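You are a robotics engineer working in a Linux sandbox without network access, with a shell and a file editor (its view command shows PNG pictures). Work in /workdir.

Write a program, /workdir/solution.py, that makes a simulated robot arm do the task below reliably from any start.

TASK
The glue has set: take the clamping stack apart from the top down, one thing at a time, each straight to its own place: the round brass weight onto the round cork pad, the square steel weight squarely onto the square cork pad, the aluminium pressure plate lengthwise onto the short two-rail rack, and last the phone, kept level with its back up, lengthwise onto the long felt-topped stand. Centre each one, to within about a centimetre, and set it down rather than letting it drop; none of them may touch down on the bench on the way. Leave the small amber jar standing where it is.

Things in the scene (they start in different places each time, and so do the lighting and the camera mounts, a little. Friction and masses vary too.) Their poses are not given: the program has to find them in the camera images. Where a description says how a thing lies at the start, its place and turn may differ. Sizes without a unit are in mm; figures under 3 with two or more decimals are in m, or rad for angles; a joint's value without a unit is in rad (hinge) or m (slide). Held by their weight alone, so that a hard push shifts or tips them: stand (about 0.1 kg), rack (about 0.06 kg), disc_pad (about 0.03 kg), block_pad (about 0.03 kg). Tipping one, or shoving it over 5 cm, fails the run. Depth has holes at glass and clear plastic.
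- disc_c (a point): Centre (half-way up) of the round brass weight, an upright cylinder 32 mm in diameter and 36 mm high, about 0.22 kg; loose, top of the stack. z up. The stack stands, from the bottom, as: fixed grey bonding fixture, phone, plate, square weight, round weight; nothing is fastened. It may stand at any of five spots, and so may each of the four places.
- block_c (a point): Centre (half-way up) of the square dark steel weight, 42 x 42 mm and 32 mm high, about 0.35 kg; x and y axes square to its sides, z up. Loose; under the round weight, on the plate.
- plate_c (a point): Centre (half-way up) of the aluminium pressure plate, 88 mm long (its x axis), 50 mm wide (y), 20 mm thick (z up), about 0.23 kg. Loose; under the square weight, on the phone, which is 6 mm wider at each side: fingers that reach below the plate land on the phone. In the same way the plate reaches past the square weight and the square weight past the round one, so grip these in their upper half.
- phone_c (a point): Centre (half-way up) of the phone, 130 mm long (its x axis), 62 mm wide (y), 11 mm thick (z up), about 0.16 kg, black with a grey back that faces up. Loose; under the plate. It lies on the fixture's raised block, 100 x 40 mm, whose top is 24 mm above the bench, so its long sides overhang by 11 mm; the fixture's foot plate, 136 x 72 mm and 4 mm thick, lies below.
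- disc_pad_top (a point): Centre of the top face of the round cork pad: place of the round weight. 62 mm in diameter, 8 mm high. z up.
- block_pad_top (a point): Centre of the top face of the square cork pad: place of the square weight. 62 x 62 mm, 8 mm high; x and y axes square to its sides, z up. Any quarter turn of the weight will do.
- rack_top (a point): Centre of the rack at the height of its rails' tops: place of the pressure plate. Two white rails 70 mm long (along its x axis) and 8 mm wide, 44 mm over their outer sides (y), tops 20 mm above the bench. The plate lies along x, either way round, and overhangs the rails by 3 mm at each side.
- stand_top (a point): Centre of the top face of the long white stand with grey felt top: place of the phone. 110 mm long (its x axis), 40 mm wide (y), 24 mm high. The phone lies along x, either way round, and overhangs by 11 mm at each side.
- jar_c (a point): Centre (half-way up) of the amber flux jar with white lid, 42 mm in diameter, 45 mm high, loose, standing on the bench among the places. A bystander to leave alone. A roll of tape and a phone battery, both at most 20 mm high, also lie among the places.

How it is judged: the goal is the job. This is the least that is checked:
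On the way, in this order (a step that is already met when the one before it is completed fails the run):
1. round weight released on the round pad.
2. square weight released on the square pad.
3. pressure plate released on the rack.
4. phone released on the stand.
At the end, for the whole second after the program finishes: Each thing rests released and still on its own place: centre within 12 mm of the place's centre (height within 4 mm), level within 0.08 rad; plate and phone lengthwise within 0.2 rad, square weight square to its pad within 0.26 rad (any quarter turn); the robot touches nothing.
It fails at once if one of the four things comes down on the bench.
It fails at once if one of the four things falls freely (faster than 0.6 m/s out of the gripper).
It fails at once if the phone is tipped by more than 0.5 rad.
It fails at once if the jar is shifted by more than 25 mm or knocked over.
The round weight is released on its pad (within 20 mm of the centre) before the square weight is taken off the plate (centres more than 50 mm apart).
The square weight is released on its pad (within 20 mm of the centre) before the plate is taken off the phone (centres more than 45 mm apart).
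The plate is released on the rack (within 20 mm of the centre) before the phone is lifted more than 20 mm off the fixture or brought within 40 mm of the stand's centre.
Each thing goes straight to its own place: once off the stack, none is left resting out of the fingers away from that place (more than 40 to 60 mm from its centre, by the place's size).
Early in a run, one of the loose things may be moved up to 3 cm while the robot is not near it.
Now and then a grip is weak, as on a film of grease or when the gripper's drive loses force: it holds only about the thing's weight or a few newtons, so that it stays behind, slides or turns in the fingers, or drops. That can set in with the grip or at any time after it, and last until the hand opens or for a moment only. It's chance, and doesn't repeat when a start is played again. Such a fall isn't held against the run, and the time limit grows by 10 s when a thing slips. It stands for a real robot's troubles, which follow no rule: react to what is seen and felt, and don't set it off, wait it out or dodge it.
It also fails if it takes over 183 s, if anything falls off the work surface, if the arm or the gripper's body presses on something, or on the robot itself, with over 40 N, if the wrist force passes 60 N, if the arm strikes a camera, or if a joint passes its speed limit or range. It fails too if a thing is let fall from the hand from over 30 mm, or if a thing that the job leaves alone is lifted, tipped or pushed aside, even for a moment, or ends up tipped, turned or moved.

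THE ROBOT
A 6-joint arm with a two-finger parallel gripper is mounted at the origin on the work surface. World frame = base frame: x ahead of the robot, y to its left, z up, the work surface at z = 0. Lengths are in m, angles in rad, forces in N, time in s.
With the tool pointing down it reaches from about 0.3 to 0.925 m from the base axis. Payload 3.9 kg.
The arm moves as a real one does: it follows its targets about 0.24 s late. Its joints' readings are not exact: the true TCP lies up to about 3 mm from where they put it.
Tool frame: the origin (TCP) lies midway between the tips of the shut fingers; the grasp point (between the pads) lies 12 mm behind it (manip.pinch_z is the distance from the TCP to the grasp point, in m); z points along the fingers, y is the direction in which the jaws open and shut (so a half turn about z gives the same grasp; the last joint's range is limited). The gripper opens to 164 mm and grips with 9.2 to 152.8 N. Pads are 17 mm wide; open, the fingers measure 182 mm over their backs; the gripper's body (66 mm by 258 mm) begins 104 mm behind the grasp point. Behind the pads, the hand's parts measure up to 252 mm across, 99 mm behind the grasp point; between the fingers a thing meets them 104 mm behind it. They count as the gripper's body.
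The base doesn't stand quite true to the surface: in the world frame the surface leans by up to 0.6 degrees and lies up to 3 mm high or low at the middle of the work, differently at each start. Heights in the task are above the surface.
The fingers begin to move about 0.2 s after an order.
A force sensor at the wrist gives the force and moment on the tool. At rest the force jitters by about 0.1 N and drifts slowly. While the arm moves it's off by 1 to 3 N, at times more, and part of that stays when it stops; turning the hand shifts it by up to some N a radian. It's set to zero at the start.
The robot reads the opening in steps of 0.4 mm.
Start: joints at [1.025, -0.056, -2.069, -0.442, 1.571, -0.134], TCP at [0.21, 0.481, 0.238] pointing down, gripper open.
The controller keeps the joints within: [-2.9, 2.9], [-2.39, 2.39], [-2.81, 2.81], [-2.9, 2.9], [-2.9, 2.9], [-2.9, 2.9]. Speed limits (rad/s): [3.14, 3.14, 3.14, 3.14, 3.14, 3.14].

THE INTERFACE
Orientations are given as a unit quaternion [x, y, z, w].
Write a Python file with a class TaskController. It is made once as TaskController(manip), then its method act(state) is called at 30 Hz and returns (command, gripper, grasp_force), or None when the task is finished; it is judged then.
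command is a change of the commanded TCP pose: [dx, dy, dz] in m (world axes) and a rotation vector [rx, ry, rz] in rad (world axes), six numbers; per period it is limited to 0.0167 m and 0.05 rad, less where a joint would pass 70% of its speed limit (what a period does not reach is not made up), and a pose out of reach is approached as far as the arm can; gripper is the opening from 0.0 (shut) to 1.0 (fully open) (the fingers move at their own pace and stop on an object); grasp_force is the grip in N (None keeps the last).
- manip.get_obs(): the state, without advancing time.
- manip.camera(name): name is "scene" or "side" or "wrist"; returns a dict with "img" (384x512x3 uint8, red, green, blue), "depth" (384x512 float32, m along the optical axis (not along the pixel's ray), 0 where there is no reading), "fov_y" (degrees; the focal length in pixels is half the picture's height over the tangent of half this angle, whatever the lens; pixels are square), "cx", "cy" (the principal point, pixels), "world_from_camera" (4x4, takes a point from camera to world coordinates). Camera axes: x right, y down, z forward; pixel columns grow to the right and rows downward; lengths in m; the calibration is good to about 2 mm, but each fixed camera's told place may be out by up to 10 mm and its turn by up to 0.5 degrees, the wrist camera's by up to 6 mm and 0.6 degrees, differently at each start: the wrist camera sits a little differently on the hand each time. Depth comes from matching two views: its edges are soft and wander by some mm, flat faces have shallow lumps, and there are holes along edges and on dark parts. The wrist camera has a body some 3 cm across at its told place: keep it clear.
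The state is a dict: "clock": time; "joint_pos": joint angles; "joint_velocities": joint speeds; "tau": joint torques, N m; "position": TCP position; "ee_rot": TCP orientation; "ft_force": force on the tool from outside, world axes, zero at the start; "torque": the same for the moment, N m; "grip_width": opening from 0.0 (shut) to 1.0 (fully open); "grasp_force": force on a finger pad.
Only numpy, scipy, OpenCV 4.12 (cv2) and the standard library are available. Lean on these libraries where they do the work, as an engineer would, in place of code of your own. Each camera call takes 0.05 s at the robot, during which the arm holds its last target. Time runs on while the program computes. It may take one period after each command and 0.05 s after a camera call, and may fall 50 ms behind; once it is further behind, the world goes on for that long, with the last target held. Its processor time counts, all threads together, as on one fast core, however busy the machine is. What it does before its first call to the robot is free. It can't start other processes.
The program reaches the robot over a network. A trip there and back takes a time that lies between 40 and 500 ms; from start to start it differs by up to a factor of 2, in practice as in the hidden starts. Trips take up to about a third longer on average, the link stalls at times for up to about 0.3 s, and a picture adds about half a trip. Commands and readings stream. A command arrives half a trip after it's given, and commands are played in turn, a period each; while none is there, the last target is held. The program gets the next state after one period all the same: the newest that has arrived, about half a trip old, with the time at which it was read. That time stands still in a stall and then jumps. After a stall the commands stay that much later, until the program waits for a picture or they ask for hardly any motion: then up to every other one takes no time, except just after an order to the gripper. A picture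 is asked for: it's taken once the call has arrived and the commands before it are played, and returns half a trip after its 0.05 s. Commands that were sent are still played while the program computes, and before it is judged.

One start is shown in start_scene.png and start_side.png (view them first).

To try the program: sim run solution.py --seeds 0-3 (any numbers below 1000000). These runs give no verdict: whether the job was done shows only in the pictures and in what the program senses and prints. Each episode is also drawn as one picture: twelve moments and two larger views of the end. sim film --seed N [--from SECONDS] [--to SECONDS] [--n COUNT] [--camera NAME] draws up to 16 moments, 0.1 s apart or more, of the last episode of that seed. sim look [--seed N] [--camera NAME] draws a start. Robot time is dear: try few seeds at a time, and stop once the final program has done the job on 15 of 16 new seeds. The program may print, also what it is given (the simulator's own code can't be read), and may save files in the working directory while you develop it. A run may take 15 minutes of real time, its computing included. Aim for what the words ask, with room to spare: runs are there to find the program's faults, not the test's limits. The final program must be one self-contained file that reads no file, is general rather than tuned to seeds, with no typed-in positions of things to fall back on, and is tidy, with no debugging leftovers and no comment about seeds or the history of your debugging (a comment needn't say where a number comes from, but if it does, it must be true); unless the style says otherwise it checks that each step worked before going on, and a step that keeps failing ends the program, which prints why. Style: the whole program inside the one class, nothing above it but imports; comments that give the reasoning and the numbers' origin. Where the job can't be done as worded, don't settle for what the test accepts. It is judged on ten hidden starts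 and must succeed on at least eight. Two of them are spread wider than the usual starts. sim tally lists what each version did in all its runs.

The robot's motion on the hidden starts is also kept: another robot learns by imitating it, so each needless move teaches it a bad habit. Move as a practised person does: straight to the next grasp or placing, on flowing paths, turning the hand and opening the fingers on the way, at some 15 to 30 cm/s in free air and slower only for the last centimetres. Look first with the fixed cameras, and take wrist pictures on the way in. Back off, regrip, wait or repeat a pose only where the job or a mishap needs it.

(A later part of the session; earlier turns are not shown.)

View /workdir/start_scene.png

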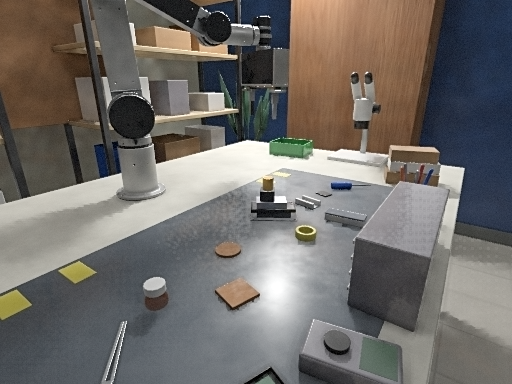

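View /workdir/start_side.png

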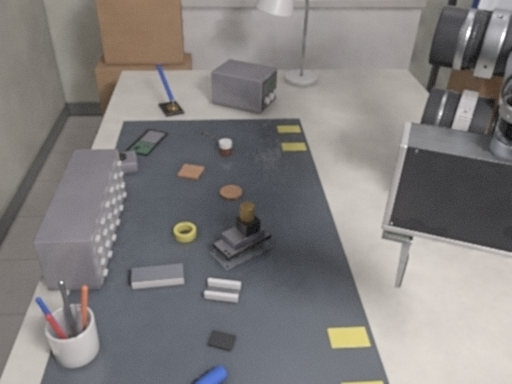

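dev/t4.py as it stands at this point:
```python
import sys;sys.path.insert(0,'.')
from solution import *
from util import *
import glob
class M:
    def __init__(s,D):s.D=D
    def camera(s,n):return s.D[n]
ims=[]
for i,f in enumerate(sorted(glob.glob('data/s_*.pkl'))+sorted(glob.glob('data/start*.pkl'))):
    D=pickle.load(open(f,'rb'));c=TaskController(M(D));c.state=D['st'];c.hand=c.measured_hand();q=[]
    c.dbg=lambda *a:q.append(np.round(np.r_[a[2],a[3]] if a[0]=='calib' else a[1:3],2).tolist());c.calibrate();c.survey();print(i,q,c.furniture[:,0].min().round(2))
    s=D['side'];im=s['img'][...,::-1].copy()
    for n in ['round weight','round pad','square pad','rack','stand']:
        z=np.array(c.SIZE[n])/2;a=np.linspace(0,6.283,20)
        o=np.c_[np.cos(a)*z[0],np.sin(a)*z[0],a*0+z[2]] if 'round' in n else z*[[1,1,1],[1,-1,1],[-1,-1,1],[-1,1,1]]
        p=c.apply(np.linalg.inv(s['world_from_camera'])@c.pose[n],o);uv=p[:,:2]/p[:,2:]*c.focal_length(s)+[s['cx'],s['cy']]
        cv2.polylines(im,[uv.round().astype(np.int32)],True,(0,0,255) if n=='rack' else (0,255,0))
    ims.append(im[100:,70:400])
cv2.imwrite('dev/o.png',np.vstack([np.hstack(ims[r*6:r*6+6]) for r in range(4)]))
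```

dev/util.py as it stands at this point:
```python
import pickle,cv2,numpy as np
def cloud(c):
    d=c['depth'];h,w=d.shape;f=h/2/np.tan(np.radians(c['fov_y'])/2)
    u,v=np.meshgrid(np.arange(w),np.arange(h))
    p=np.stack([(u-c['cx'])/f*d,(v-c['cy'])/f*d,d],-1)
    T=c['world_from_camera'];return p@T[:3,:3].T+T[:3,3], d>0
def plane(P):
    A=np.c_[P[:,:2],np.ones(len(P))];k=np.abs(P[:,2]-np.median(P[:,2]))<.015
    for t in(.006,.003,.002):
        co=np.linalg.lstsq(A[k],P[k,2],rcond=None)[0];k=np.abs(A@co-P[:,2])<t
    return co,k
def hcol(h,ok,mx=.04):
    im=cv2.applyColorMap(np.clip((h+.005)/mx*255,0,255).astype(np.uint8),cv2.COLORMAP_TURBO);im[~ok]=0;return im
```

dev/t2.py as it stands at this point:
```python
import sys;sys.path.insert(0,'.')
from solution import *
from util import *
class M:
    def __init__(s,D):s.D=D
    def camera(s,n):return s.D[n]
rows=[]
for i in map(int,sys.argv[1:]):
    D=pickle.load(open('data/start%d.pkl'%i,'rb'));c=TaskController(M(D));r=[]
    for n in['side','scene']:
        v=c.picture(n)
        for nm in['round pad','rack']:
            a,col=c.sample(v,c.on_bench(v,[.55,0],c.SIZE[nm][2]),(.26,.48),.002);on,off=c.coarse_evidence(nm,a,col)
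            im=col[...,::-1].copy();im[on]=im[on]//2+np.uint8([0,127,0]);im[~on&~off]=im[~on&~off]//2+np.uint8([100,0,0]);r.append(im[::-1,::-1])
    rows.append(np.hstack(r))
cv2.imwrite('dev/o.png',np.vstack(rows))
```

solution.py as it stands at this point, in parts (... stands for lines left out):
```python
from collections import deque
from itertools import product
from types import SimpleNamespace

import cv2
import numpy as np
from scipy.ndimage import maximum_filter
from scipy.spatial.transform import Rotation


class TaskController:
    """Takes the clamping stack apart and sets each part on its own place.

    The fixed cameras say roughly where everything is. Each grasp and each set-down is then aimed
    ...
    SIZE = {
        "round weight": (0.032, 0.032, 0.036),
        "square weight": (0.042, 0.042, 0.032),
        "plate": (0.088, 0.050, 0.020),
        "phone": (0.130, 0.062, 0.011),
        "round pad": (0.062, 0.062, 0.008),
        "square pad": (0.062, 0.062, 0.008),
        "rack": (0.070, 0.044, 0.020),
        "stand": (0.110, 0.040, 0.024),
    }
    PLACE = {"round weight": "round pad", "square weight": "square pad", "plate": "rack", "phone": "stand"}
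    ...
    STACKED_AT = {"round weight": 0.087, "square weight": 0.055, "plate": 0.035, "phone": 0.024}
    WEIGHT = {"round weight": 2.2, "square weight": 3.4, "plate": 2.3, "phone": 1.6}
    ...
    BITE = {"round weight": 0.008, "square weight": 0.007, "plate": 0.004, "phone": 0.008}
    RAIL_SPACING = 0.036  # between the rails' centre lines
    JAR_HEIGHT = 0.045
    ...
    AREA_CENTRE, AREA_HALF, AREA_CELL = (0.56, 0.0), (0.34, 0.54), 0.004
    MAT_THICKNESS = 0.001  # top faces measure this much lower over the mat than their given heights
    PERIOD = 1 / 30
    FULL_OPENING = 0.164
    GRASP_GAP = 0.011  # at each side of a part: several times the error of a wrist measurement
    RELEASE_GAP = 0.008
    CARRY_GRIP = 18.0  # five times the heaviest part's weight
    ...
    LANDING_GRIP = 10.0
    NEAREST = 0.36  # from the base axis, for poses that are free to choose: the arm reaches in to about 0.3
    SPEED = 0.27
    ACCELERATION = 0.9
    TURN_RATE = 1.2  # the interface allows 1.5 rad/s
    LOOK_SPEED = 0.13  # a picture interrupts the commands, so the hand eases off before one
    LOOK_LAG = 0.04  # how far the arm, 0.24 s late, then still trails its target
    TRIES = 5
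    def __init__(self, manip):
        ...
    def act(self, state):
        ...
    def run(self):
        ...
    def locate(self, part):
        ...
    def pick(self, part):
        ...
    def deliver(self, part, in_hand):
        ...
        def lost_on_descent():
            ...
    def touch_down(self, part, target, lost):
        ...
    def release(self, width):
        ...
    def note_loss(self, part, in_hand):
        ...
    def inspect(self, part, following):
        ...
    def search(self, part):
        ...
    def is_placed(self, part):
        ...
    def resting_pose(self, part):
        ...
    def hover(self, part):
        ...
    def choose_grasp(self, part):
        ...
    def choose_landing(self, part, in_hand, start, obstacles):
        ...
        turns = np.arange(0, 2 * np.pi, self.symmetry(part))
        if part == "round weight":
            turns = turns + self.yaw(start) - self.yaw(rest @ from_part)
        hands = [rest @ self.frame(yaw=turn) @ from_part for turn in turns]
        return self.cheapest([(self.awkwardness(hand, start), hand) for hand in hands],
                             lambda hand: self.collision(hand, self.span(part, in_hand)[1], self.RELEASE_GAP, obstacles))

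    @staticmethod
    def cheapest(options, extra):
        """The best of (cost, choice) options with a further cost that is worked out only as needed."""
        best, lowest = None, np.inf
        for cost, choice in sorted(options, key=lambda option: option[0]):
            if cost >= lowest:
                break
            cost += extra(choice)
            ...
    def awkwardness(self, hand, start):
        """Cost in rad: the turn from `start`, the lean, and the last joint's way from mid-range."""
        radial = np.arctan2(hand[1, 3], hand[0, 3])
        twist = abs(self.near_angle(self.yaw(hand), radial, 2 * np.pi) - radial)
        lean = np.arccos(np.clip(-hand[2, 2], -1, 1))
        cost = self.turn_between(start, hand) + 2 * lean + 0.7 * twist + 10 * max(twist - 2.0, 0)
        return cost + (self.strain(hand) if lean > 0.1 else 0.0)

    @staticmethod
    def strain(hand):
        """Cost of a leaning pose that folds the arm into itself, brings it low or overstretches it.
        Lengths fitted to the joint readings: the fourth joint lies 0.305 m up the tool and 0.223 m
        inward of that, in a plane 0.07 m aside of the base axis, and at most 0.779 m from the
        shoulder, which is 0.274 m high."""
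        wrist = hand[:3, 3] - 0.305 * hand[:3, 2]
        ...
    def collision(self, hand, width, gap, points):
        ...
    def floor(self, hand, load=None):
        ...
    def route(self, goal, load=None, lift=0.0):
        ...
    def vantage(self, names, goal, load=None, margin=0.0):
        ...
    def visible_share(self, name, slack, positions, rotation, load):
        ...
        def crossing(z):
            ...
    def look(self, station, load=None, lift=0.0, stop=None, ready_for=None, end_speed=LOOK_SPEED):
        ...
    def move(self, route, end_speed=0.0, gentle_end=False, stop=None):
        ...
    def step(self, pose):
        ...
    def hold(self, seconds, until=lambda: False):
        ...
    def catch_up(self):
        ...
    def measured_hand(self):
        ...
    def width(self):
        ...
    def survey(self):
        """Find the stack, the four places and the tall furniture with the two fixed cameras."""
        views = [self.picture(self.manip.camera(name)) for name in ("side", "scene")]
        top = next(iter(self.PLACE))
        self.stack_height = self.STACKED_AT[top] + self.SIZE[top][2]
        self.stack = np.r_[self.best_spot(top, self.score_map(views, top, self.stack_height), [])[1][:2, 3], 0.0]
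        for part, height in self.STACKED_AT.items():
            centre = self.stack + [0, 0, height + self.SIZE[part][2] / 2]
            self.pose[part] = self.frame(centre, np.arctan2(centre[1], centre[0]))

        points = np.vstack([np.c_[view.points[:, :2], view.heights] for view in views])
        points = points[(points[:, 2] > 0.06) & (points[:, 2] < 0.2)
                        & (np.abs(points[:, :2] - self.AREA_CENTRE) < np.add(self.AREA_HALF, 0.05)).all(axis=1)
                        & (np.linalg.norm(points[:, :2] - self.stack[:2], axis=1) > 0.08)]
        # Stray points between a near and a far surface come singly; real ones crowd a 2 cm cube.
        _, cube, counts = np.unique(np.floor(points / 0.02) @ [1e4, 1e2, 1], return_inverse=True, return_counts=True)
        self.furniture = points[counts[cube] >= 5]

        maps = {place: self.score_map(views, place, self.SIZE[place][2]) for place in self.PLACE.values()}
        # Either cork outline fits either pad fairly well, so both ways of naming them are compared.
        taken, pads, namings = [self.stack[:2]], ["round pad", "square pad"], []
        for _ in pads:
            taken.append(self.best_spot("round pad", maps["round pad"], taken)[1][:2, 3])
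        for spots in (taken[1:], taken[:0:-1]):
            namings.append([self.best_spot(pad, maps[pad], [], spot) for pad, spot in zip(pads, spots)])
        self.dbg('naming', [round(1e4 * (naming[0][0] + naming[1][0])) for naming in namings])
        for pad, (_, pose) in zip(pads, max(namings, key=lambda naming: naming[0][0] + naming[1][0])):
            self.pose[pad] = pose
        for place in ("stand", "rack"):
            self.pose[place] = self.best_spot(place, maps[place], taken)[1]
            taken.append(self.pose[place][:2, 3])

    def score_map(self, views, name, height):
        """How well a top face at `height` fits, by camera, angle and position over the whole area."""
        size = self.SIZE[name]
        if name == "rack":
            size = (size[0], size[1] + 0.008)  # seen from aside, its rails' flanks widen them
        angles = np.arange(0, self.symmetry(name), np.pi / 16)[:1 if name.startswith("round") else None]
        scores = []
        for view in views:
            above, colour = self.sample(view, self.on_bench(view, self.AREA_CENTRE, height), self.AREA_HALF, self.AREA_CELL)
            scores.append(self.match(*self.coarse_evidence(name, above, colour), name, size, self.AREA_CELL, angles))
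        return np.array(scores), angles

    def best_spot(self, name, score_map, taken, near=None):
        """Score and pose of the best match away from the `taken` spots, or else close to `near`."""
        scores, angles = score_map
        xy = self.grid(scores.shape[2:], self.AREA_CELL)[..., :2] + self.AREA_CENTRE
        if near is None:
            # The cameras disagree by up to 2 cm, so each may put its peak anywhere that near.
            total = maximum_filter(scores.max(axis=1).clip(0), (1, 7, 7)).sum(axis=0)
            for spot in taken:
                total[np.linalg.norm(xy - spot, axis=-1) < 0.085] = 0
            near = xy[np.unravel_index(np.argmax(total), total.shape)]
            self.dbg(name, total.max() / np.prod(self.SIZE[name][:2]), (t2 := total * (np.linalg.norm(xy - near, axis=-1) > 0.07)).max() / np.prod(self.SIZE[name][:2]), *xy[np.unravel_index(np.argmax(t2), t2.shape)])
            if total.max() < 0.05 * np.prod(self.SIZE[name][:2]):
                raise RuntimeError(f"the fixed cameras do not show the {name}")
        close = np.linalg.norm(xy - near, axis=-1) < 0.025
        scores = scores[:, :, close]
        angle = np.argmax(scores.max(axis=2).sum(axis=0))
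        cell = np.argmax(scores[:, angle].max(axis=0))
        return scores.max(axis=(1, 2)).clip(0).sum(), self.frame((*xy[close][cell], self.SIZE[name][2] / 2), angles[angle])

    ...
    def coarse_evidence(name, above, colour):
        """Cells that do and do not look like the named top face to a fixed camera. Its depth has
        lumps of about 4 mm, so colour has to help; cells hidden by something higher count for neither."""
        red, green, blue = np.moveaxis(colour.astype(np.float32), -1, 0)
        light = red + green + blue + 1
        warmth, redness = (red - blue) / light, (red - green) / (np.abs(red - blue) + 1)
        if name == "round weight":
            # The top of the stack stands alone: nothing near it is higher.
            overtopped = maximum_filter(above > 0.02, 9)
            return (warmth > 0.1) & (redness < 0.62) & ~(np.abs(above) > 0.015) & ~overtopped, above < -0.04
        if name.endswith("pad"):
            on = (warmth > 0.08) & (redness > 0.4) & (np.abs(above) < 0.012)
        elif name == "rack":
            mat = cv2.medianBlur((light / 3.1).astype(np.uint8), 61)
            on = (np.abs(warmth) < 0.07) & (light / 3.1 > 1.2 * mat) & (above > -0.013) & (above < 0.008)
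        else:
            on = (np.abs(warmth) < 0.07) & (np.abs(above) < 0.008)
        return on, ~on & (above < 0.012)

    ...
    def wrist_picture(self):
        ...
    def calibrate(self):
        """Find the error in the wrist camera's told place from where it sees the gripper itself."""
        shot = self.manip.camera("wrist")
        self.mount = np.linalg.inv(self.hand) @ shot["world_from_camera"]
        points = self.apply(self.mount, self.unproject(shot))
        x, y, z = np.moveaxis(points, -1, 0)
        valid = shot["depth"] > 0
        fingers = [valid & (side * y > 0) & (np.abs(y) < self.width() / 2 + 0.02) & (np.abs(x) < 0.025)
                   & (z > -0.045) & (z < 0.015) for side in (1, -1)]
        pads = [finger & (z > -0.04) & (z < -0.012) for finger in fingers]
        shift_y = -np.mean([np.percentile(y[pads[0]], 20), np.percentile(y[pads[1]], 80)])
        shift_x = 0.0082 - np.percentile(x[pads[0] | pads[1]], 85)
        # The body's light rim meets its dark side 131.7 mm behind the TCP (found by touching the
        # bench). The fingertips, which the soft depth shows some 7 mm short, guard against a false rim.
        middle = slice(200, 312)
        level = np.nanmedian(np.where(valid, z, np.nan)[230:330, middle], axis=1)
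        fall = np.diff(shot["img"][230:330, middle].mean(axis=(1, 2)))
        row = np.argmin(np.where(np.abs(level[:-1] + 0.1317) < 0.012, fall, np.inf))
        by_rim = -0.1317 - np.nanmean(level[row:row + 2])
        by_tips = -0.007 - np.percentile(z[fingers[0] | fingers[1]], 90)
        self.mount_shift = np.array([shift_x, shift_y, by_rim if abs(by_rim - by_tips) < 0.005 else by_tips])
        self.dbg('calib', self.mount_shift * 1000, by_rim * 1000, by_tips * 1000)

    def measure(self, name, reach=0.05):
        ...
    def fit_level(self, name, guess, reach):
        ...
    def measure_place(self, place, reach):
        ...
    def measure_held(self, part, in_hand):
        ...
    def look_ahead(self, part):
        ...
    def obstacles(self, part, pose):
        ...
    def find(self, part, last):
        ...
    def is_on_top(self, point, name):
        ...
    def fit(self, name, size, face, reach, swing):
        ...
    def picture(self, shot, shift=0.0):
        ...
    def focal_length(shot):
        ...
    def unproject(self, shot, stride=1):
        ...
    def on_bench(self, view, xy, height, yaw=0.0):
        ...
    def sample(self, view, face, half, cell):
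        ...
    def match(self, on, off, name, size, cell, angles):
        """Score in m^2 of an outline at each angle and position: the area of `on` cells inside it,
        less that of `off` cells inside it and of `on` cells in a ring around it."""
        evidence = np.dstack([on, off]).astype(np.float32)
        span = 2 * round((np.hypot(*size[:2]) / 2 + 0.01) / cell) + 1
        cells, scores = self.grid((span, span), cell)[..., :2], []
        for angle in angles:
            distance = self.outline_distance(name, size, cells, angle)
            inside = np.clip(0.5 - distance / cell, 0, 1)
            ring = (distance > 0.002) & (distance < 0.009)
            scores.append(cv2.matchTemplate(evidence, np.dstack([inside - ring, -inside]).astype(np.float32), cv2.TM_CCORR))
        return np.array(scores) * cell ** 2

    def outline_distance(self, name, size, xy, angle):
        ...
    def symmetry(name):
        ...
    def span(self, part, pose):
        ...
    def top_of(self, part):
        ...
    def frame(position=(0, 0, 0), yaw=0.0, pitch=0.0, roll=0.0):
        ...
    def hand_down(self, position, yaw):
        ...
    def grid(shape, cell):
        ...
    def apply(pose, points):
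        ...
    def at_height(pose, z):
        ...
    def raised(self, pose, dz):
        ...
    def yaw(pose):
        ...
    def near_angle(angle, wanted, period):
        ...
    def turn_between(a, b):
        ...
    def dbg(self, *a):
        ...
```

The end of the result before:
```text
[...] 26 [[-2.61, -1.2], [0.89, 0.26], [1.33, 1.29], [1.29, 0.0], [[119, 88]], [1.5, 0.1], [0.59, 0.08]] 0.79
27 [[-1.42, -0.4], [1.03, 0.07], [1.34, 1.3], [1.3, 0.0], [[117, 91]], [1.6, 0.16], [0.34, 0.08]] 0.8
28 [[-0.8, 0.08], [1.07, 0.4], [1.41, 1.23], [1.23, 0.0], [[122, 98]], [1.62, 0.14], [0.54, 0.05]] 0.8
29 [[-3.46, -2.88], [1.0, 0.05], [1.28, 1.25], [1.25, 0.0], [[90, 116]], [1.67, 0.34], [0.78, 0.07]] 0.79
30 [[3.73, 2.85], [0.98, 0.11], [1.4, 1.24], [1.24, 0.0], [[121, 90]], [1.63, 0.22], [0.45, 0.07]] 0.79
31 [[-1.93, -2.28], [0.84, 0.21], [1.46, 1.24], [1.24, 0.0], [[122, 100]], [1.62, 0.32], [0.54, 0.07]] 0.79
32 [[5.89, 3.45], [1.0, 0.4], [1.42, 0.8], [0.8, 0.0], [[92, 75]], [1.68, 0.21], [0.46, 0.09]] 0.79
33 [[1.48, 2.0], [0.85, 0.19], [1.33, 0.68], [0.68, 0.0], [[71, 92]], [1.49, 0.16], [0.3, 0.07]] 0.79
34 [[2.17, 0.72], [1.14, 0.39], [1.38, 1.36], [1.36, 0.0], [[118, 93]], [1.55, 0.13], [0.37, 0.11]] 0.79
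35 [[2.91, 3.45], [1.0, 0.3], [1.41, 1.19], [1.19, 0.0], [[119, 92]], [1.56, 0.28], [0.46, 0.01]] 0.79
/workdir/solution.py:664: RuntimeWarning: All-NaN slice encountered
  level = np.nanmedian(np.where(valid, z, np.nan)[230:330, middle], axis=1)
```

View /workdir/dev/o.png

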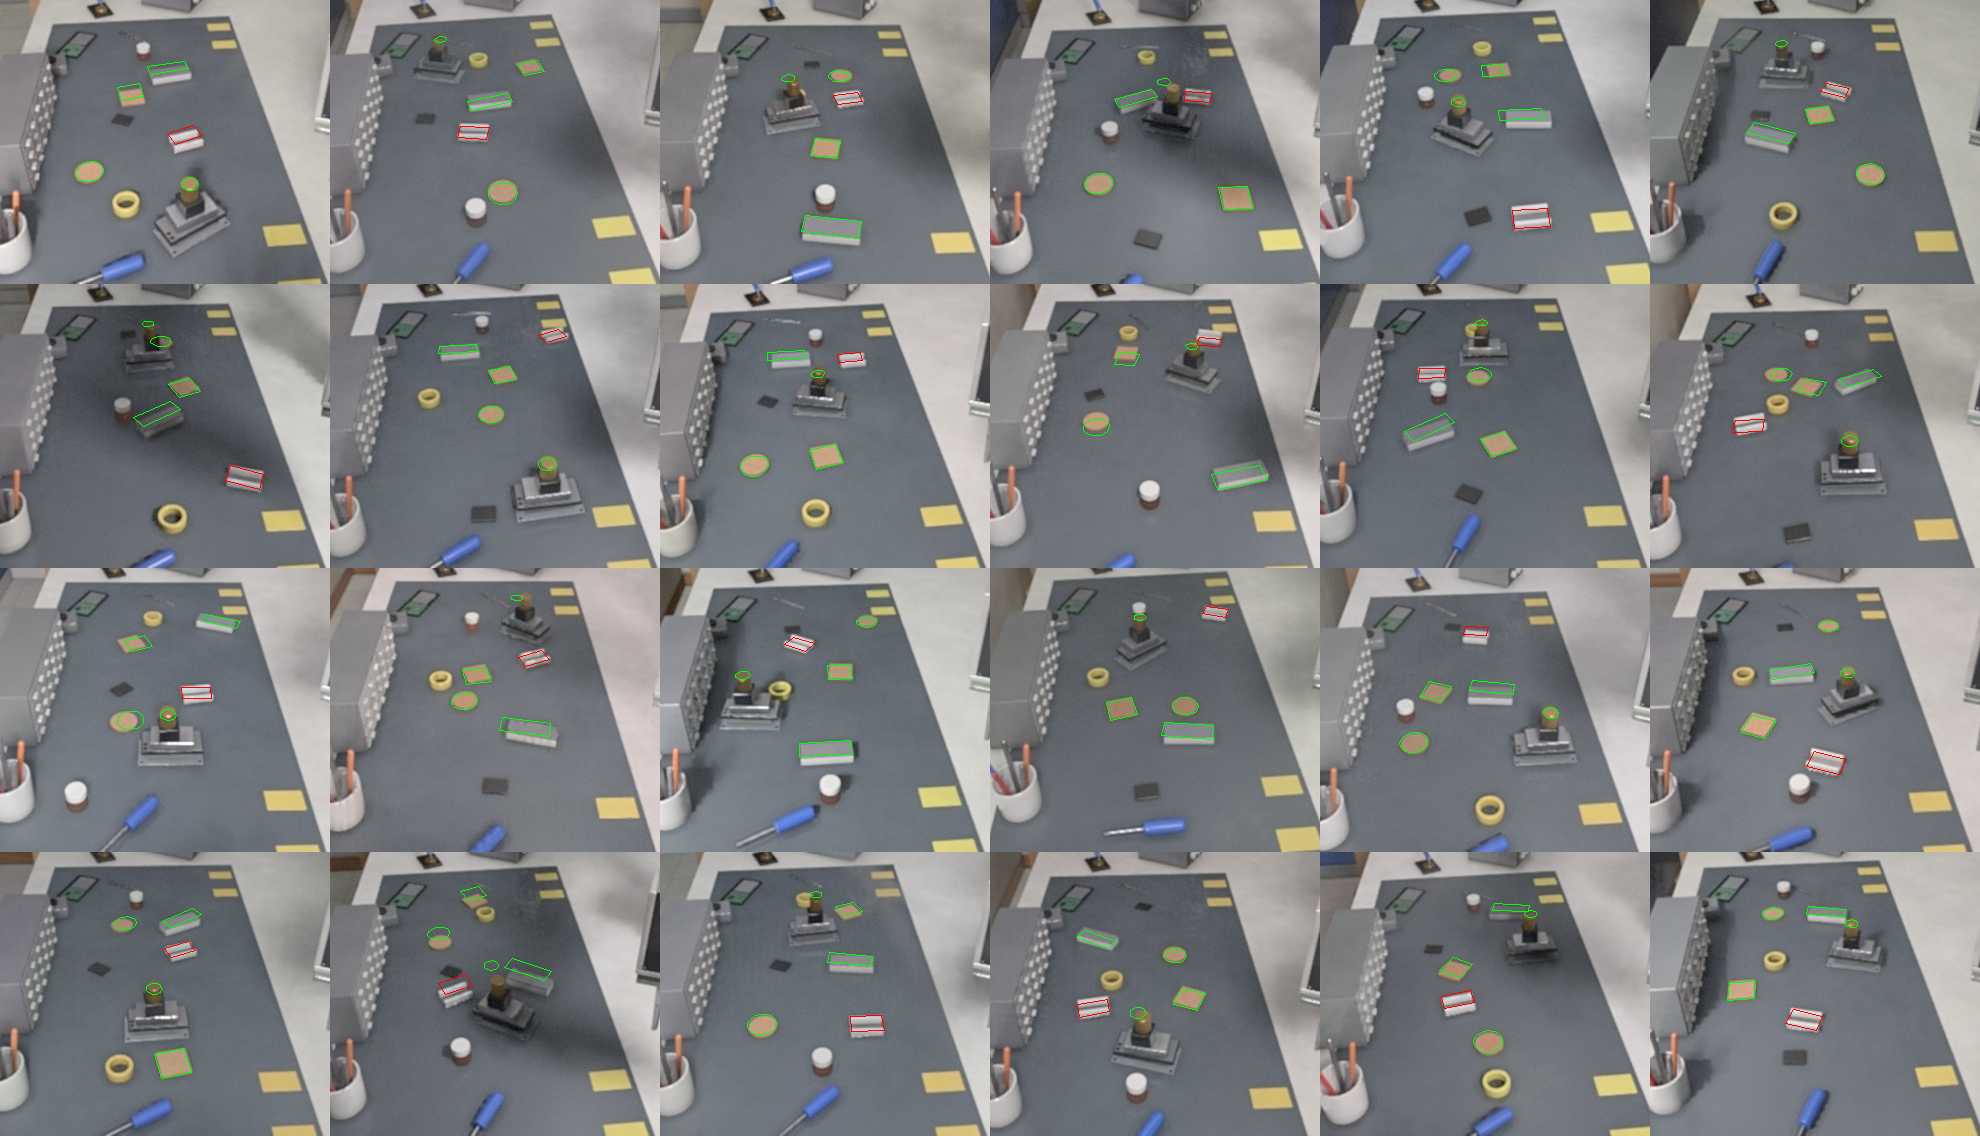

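```bash
cd /workdir; python3 - <<'E'
s=open('solution.py').read()
def rep(a,b):
    global s
    assert s.count(a)==1,(s.count(a),a)
    s=s.replace(a,b)
def between(a,b,new):
    global s
    i=s.index(a);j=s.index(b,i);s=s[:i]+new+s[j:]
between("        top = next(iter(self.PLACE))","    def score_map",'''        points = np.vstack([np.c_[view.points[:, :2], view.heights] for view in views])
        in_area = (np.abs(points[:, :2] - self.AREA_CENTRE) < np.add(self.AREA_HALF, 0.05)).all(axis=1)
        points = points[in_area & (points[:, 2] > 0.06) & (points[:, 2] < 0.2)]  # above the jar, below the hand
        # Stray points between a near and a far surface come singly; real ones crowd a 2 cm cube.
        _, cube, counts = np.unique(np.floor(points / 0.02), axis=0, return_inverse=True, return_counts=True)
        tall = points[counts[cube.ravel()] >= 5]

        # The stack shows by its brass top, which has nothing higher next to it.
        top = "round weight"
        self.stack_height = self.STACKED_AT[top] + self.SIZE[top][2]
        scores = self.score_map(views, top, self.stack_height)
        spot = self.best_spot(top, scores, [], tall[tall[:, 2] > self.stack_height + 0.012])
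        self.stack = np.r_[self.pose_near(top, scores, spot)[0][:2, 3], 0.0]
        self.furniture = tall[np.linalg.norm(tall[:, :2] - self.stack[:2], axis=1) > 0.07]
        for part, height in self.STACKED_AT.items():
            centre = self.stack + [0, 0, height + self.SIZE[part][2] / 2]
            self.pose[part] = self.frame(centre, np.arctan2(centre[1], centre[0]))

        maps = {place: self.score_map(views, place, self.SIZE[place][2]) for place in self.PLACE.values()}
        spots = [spot]
        for name in ("round pad", "round pad", "stand", "rack"):
            spots.append(self.best_spot(name, maps[name], spots, self.furniture))
        # The round outline finds both cork pads; the better of the two ways to name them wins.
        namings = [{name: self.pose_near(name, maps[name], spot)
                    for name, spot in zip((*pads, "stand", "rack"), spots[1:])}
                   for pads in permutations(("round pad", "square pad"))]
        self.dbg('naming', [round(1e4 * sum(score for _, score in naming.values())) for naming in namings])
        best = max(namings, key=lambda naming: sum(score for _, score in naming.values()))
        self.pose.update({name: pose for name, (pose, _) in best.items()})

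''')
between("    def best_spot","    @staticmethod\n    def coarse_evidence",'''    def best_spot(self, name, score_map, taken, crowding):
        """Where the two cameras together match best, away from `taken` spots and `crowding` points."""
        scores = score_map[0]
        xy = self.grid(scores.shape[2:], self.AREA_CELL)[..., :2] + self.AREA_CENTRE
        # The cameras disagree by up to 3 cm, so each may have its peak 2 cm to either side.
        total = maximum_filter(scores.max(axis=1).clip(0), (1, 11, 11)).sum(axis=0) / np.prod(self.SIZE[name][:2])
        total[KDTree(crowding[:, :2]).query(xy, distance_upper_bound=0.06)[0] < 0.06] *= 0.3
        for spot in taken:
            total[np.linalg.norm(xy - spot, axis=-1) < 0.085] = 0
        near = xy[total > 0.999 * total.max()].mean(axis=0)
        self.dbg(name, total.max(), (total * (np.linalg.norm(xy - near, axis=-1) > 0.08)).max())
        if total.max() < 0.05:
            raise RuntimeError(f"the fixed cameras do not show the {name}")
        peak = xy[np.unravel_index(np.argmax(total), total.shape)]
        return xy[(total == total.max()) & (np.linalg.norm(xy - peak, axis=-1) < 0.06)].mean(axis=0)

    def pose_near(self, name, score_map, spot):
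        """The pose of a thing near `spot`, averaged over the cameras by their scores, and its score."""
        scores, angles = score_map
        xy = self.grid(scores.shape[2:], self.AREA_CELL)[..., :2] + self.AREA_CENTRE
        close = np.linalg.norm(xy - spot, axis=-1) < 0.035
        scores = scores[:, :, close]
        angle = np.argmax(scores.max(axis=2).sum(axis=0))
        weights = scores[:, angle].max(axis=1).clip(1e-9)
        centre = np.average(xy[close][scores[:, angle].argmax(axis=1)], axis=0, weights=weights)
        return self.frame((*centre, self.SIZE[name][2] / 2), angles[angle]), weights.sum()

''')
rep('''            # The top of the stack stands alone: nothing near it is higher.
            overtopped = maximum_filter(above > 0.02, 9)
''','')
rep(" & ~overtopped,",",")
rep("from itertools import product","from itertools import permutations, product")
rep("from scipy.spatial.transform","from scipy.spatial import KDTree\nfrom scipy.spatial.transform")
rep('''            distance = self.outline_distance(name, size, cells, angle)
            inside = np.clip(0.5 - distance / cell, 0, 1)
            ring =''','''            distance = self.outline_distance(name, size, cells, angle)
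            inside = np.clip(0.5 - distance / cell, 0, 1)
            if name == "rack":  # blur can fill the gap between its rails, so the ring goes round both
                distance = self.outline_distance("box", size, cells, angle)
            ring =''')
rep('''        level = np.nanmedian(np.where(valid, z, np.nan)[230:330, middle], axis=1)
''','''        level = np.ma.median(np.ma.array(z, mask=~valid)[230:330, middle], axis=1).filled(1.0)
''')
rep("np.nanmean(level[row:row + 2])","level[row:row + 2].mean()")
open('solution.py','w').write(s)
E
OMP_NUM_THREADS=1 OPENBLAS_NUM_THREADS=1 python3 dev/t4.py
```

View /workdir/dev/o.png

```text
0 [[0.16, 0.1], [1.05, 0.33], [1.4, 1.23], [1.23, 0.0], [1.44, 0.17], [0.95, 0.04], [[214, 188]]] 0.78
1 [[-4.93, -3.17], [0.94, 0.28], [1.29, 1.27], [1.27, 0.0], [1.51, 0.2], [0.59, 0.05], [[200, 172]]] 0.79
2 [[2.27, 2.11], [1.1, 0.22], [1.39, 0.66], [0.66, 0.0], [1.22, 0.08], [0.5, 0.04], [[159, 142]]] 0.79
3 [[1.47, 1.41], [1.03, 0.16], [1.38, 1.21], [1.21, 0.0], [1.52, 0.32], [0.35, 0.05], [[197, 168]]] 0.79
4 [[2.4, 1.1], [1.19, 0.26], [1.4, 1.27], [1.27, 0.0], [1.41, 0.22], [0.5, 0.06], [[199, 170]]] 0.78
5 [[2.51, 2.93], [0.88, 0.16], [1.32, 0.68], [0.68, 0.0], [1.55, 0.16], [0.64, 0.02], [[174, 161]]] 0.8
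6 [[-0.64, 0.55], [0.96, 0.18], [0.95, 0.94], [0.94, 0.0], [1.35, 0.38], [0.58, 0.21], [[145, 161]]] 0.79
7 [[2.06, 1.43], [1.07, 0.1], [1.43, 1.28], [1.28, 0.0], [1.52, 0.16], [0.37, 0.05], [[200, 173]]] 0.79
8 [[1.48, 2.61], [1.07, 0.14], [1.44, 1.26], [1.26, 0.0], [1.27, 0.5], [0.76, 0.03], [[198, 168]]] 0.78
9 [[3.73, 3.31], [0.96, 0.3], [1.47, 1.23], [1.23, 0.0], [1.57, 0.24], [0.54, 0.06], [[208, 182]]] 0.8
10 [[-2.09, -0.21], [1.07, 0.11], [1.38, 1.29], [1.29, 0.0], [1.33, 0.23], [0.6, 0.04], [[192, 169]]] 0.8
11 [[0.5, 0.86], [0.93, 0.14], [1.45, 1.22], [1.22, 0.0], [1.59, 0.16], [0.47, 0.04], [[205, 182]]] 0.8
12 [[0.58, 0.03], [1.0, 0.15], [1.4, 1.23], [1.23, 0.0], [1.23, 0.45], [0.7, 0.04], [[191, 164]]] 0.8
13 [[2.35, 3.4], [0.92, 0.28], [1.44, 1.27], [1.27, 0.0], [1.46, 0.24], [0.64, 0.04], [[205, 178]]] 0.79
14 [[-1.99, -1.1], [0.99, 0.13], [1.28, 1.28], [1.28, 0.0], [1.47, 0.22], [0.64, 0.03], [[200, 174]]] 0.79
15 [[-5.56, -4.53], [1.02, 0.26], [1.33, 1.26], [1.26, 0.0], [1.59, 0.2], [0.67, 0.04], [[205, 179]]] 0.8
16 [[-4.32, -2.4], [1.12, 0.15], [1.33, 0.68], [0.68, 0.0], [1.56, 0.11], [0.17, 0.13], [[143, 166]]] 0.79
17 [[0.2, 0.1], [1.09, 0.39], [1.38, 1.19], [1.19, 0.0], [1.48, 0.15], [0.8, 0.02], [[210, 188]]] 0.79
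18 [[-1.52, -2.57], [1.14, 0.22], [1.33, 0.66], [0.66, 0.0], [1.53, 0.23], [0.65, 0.04], [[171, 151]]] 0.79
19 [[2.02, 3.35], [0.73, 0.34], [1.4, 1.02], [1.02, 0.0], [1.7, 0.17], [0.52, 0.03], [[189, 167]]] 0.79
20 [[-1.2, -0.79], [0.98, 0.09], [1.3, 1.28], [1.28, 0.0], [1.26, 0.23], [0.72, 0.03], [[195, 168]]] 0.79
21 [[-2.58, -1.6], [1.09, 0.13], [1.42, 1.25], [1.25, 0.0], [1.63, 0.13], [0.61, 0.2], [[211, 189]]] 0.79
22 [[2.79, 0.28], [1.08, 0.19], [1.41, 1.24], [1.24, 0.0], [1.58, 0.18], [0.53, 0.05], [[206, 179]]] 0.8
23 [[2.84, 1.99], [0.93, 0.23], [1.42, 1.25], [1.25, 0.0], [1.53, 0.32], [0.96, 0.04], [[221, 190]]] 0.79
24 [[2.16, 3.78], [0.93, 0.32], [1.38, 0.88], [0.88, 0.0], [1.42, 0.16], [0.67, 0.05], [[174, 159]]] 0.79
25 [[1.43, 0.77], [1.01, 0.26], [1.43, 1.14], [1.14, 0.0], [1.65, 0.23], [0.6, 0.04], [[208, 182]]] 0.79
26 [[-2.61, -1.2], [0.92, 0.26], [1.33, 1.29], [1.29, 0.0], [1.5, 0.1], [0.7, 0.04], [[203, 173]]] 0.79
27 [[-1.42, -0.4], [1.03, 0.07], [1.34, 1.3], [1.3, 0.0], [1.6, 0.16], [0.52, 0.03], [[204, 177]]] 0.8
28 [[-0.8, 0.08], [1.07, 0.4], [1.41, 1.23], [1.23, 0.0], [1.62, 0.11], [0.7, 0.04], [[213, 189]]] 0.8
29 [[-3.46, -2.88], [1.0, 0.05], [1.28, 1.25], [1.25, 0.0], [1.67, 0.23], [0.93, 0.03], [[191, 217]]] 0.79
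30 [[3.73, 2.85], [0.98, 0.11], [1.4, 1.24], [1.24, 0.0], [1.63, 0.22], [0.65, 0.04], [[212, 182]]] 0.79
31 [[-1.93, -2.28], [0.94, 0.16], [1.46, 1.24], [1.24, 0.0], [1.62, 0.32], [0.63, 0.02], [[210, 188]]] 0.79
32 [[5.89, 3.45], [1.0, 0.4], [1.42, 0.8], [0.8, 0.0], [1.68, 0.21], [0.58, 0.04], [[184, 166]]] 0.79
33 [[1.48, 2.0], [0.88, 0.19], [1.33, 0.68], [0.68, 0.0], [1.49, 0.16], [0.55, 0.04], [[154, 174]]] 0.79
34 [[2.17, 0.72], [1.16, 0.39], [1.38, 1.36], [1.36, 0.0], [1.55, 0.13], [0.57, 0.06], [[203, 179]]] 0.79
35 [[2.91, 3.45], [1.04, 0.2], [1.41, 1.19], [1.19, 0.0], [1.56, 0.28], [0.73, 0.02], [[210, 183]]] 0.79
```

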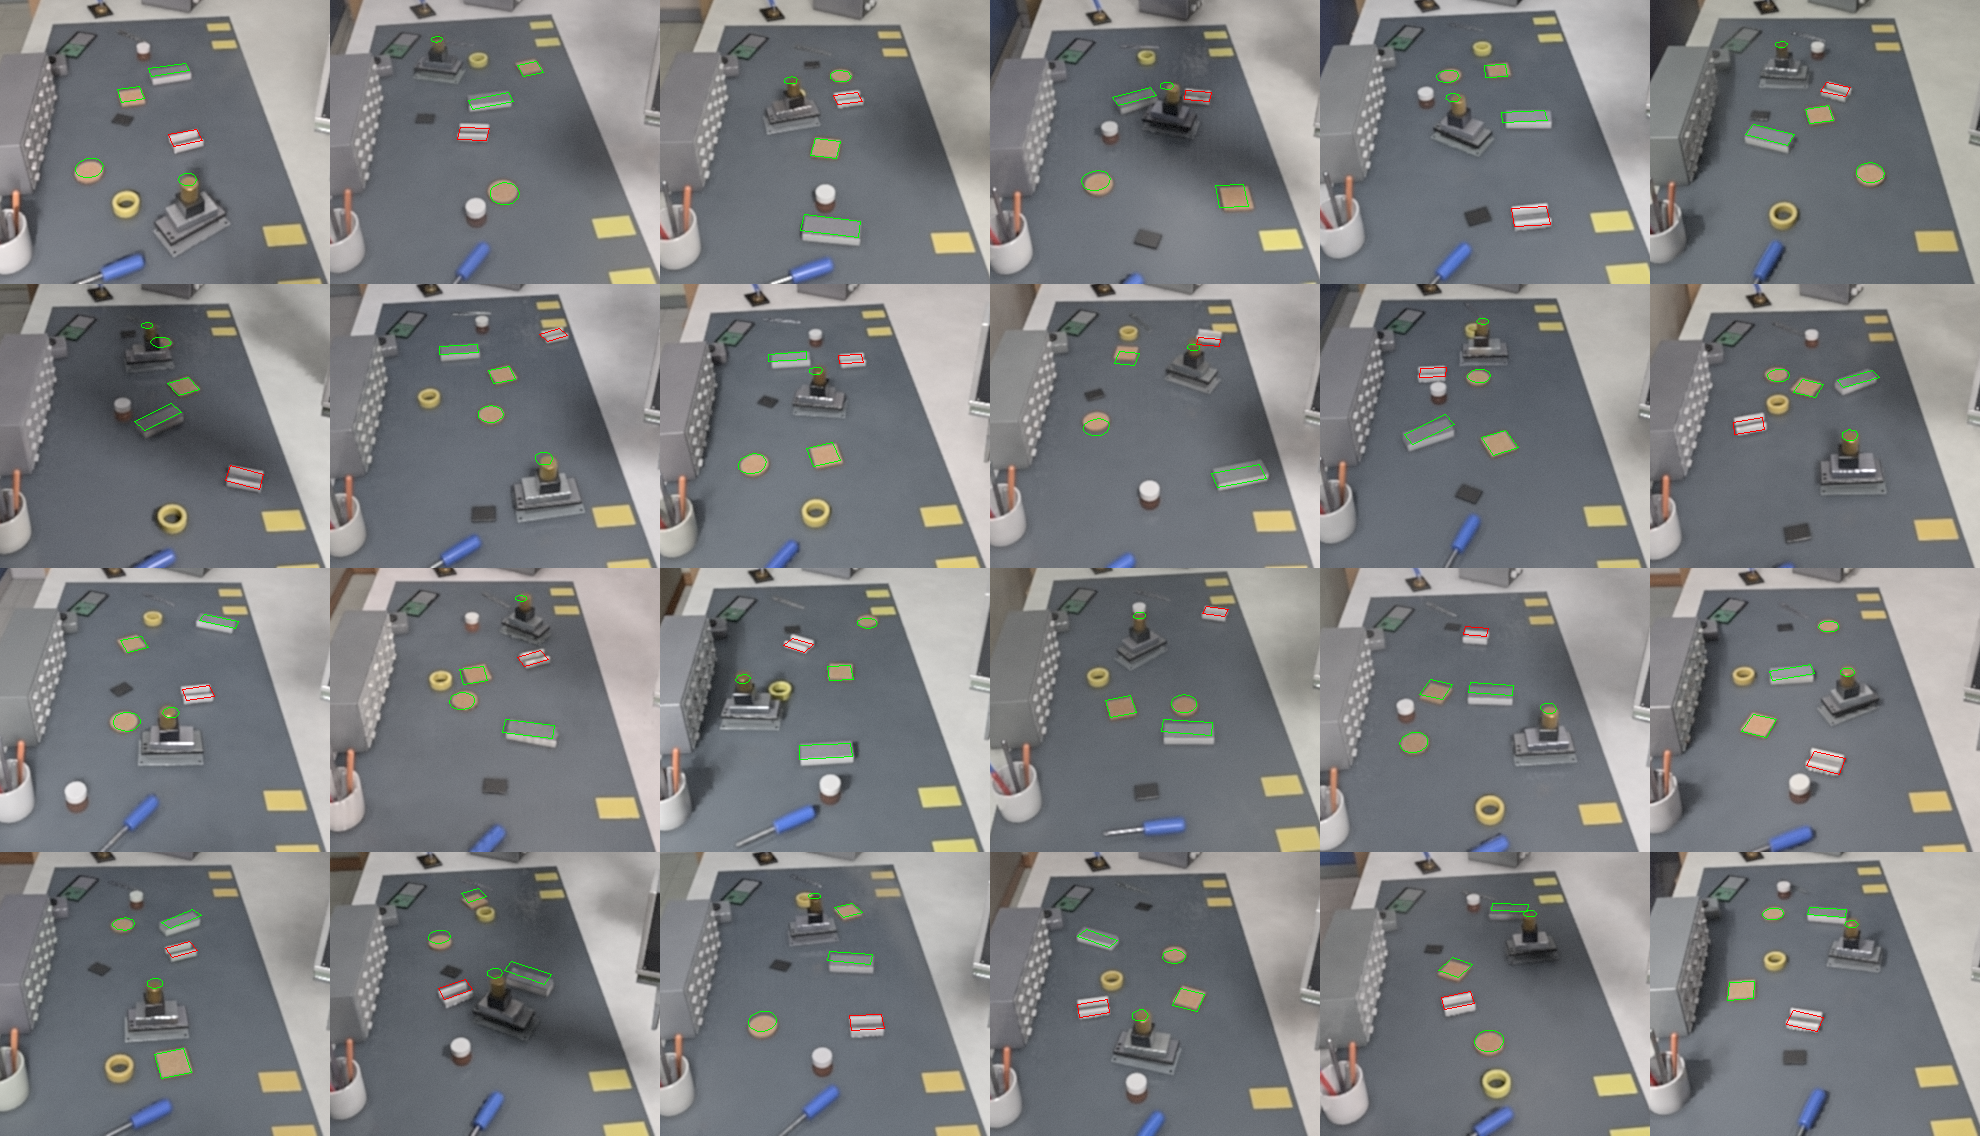

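```bash
cd /workdir; cat > dev/t2.py <<'E'
import sys;sys.path.insert(0,'.')
from solution import *
from util import *
import glob
rows=[];fs=sorted(glob.glob('data/s_*.pkl'))
for i in map(int,sys.argv[1:]):
    D=pickle.load(open(fs[i],'rb'));c=TaskController(None);r=[]
    for n in['side','scene']:
        v=c.picture(D[n])
        a,col=c.sample(v,c.on_bench(v,c.AREA_CENTRE,.02),c.AREA_HALF,.004);on,off=c.coarse_evidence('rack',a,col)
        im=col[...,::-1].copy();im[on]=im[on]//2+np.uint8([0,127,0]);im[~on&~off]=im[~on&~off]//2+np.uint8([100,0,0]);r.append(cv2.resize(im[::-1,::-1],None,fx=3,fy=3,interpolation=0))
    rows.append(np.hstack(r))
cv2.imwrite('dev/o.png',np.vstack(rows))
E
python3 dev/t2.py 16 6 21
```

View /workdir/dev/o.png

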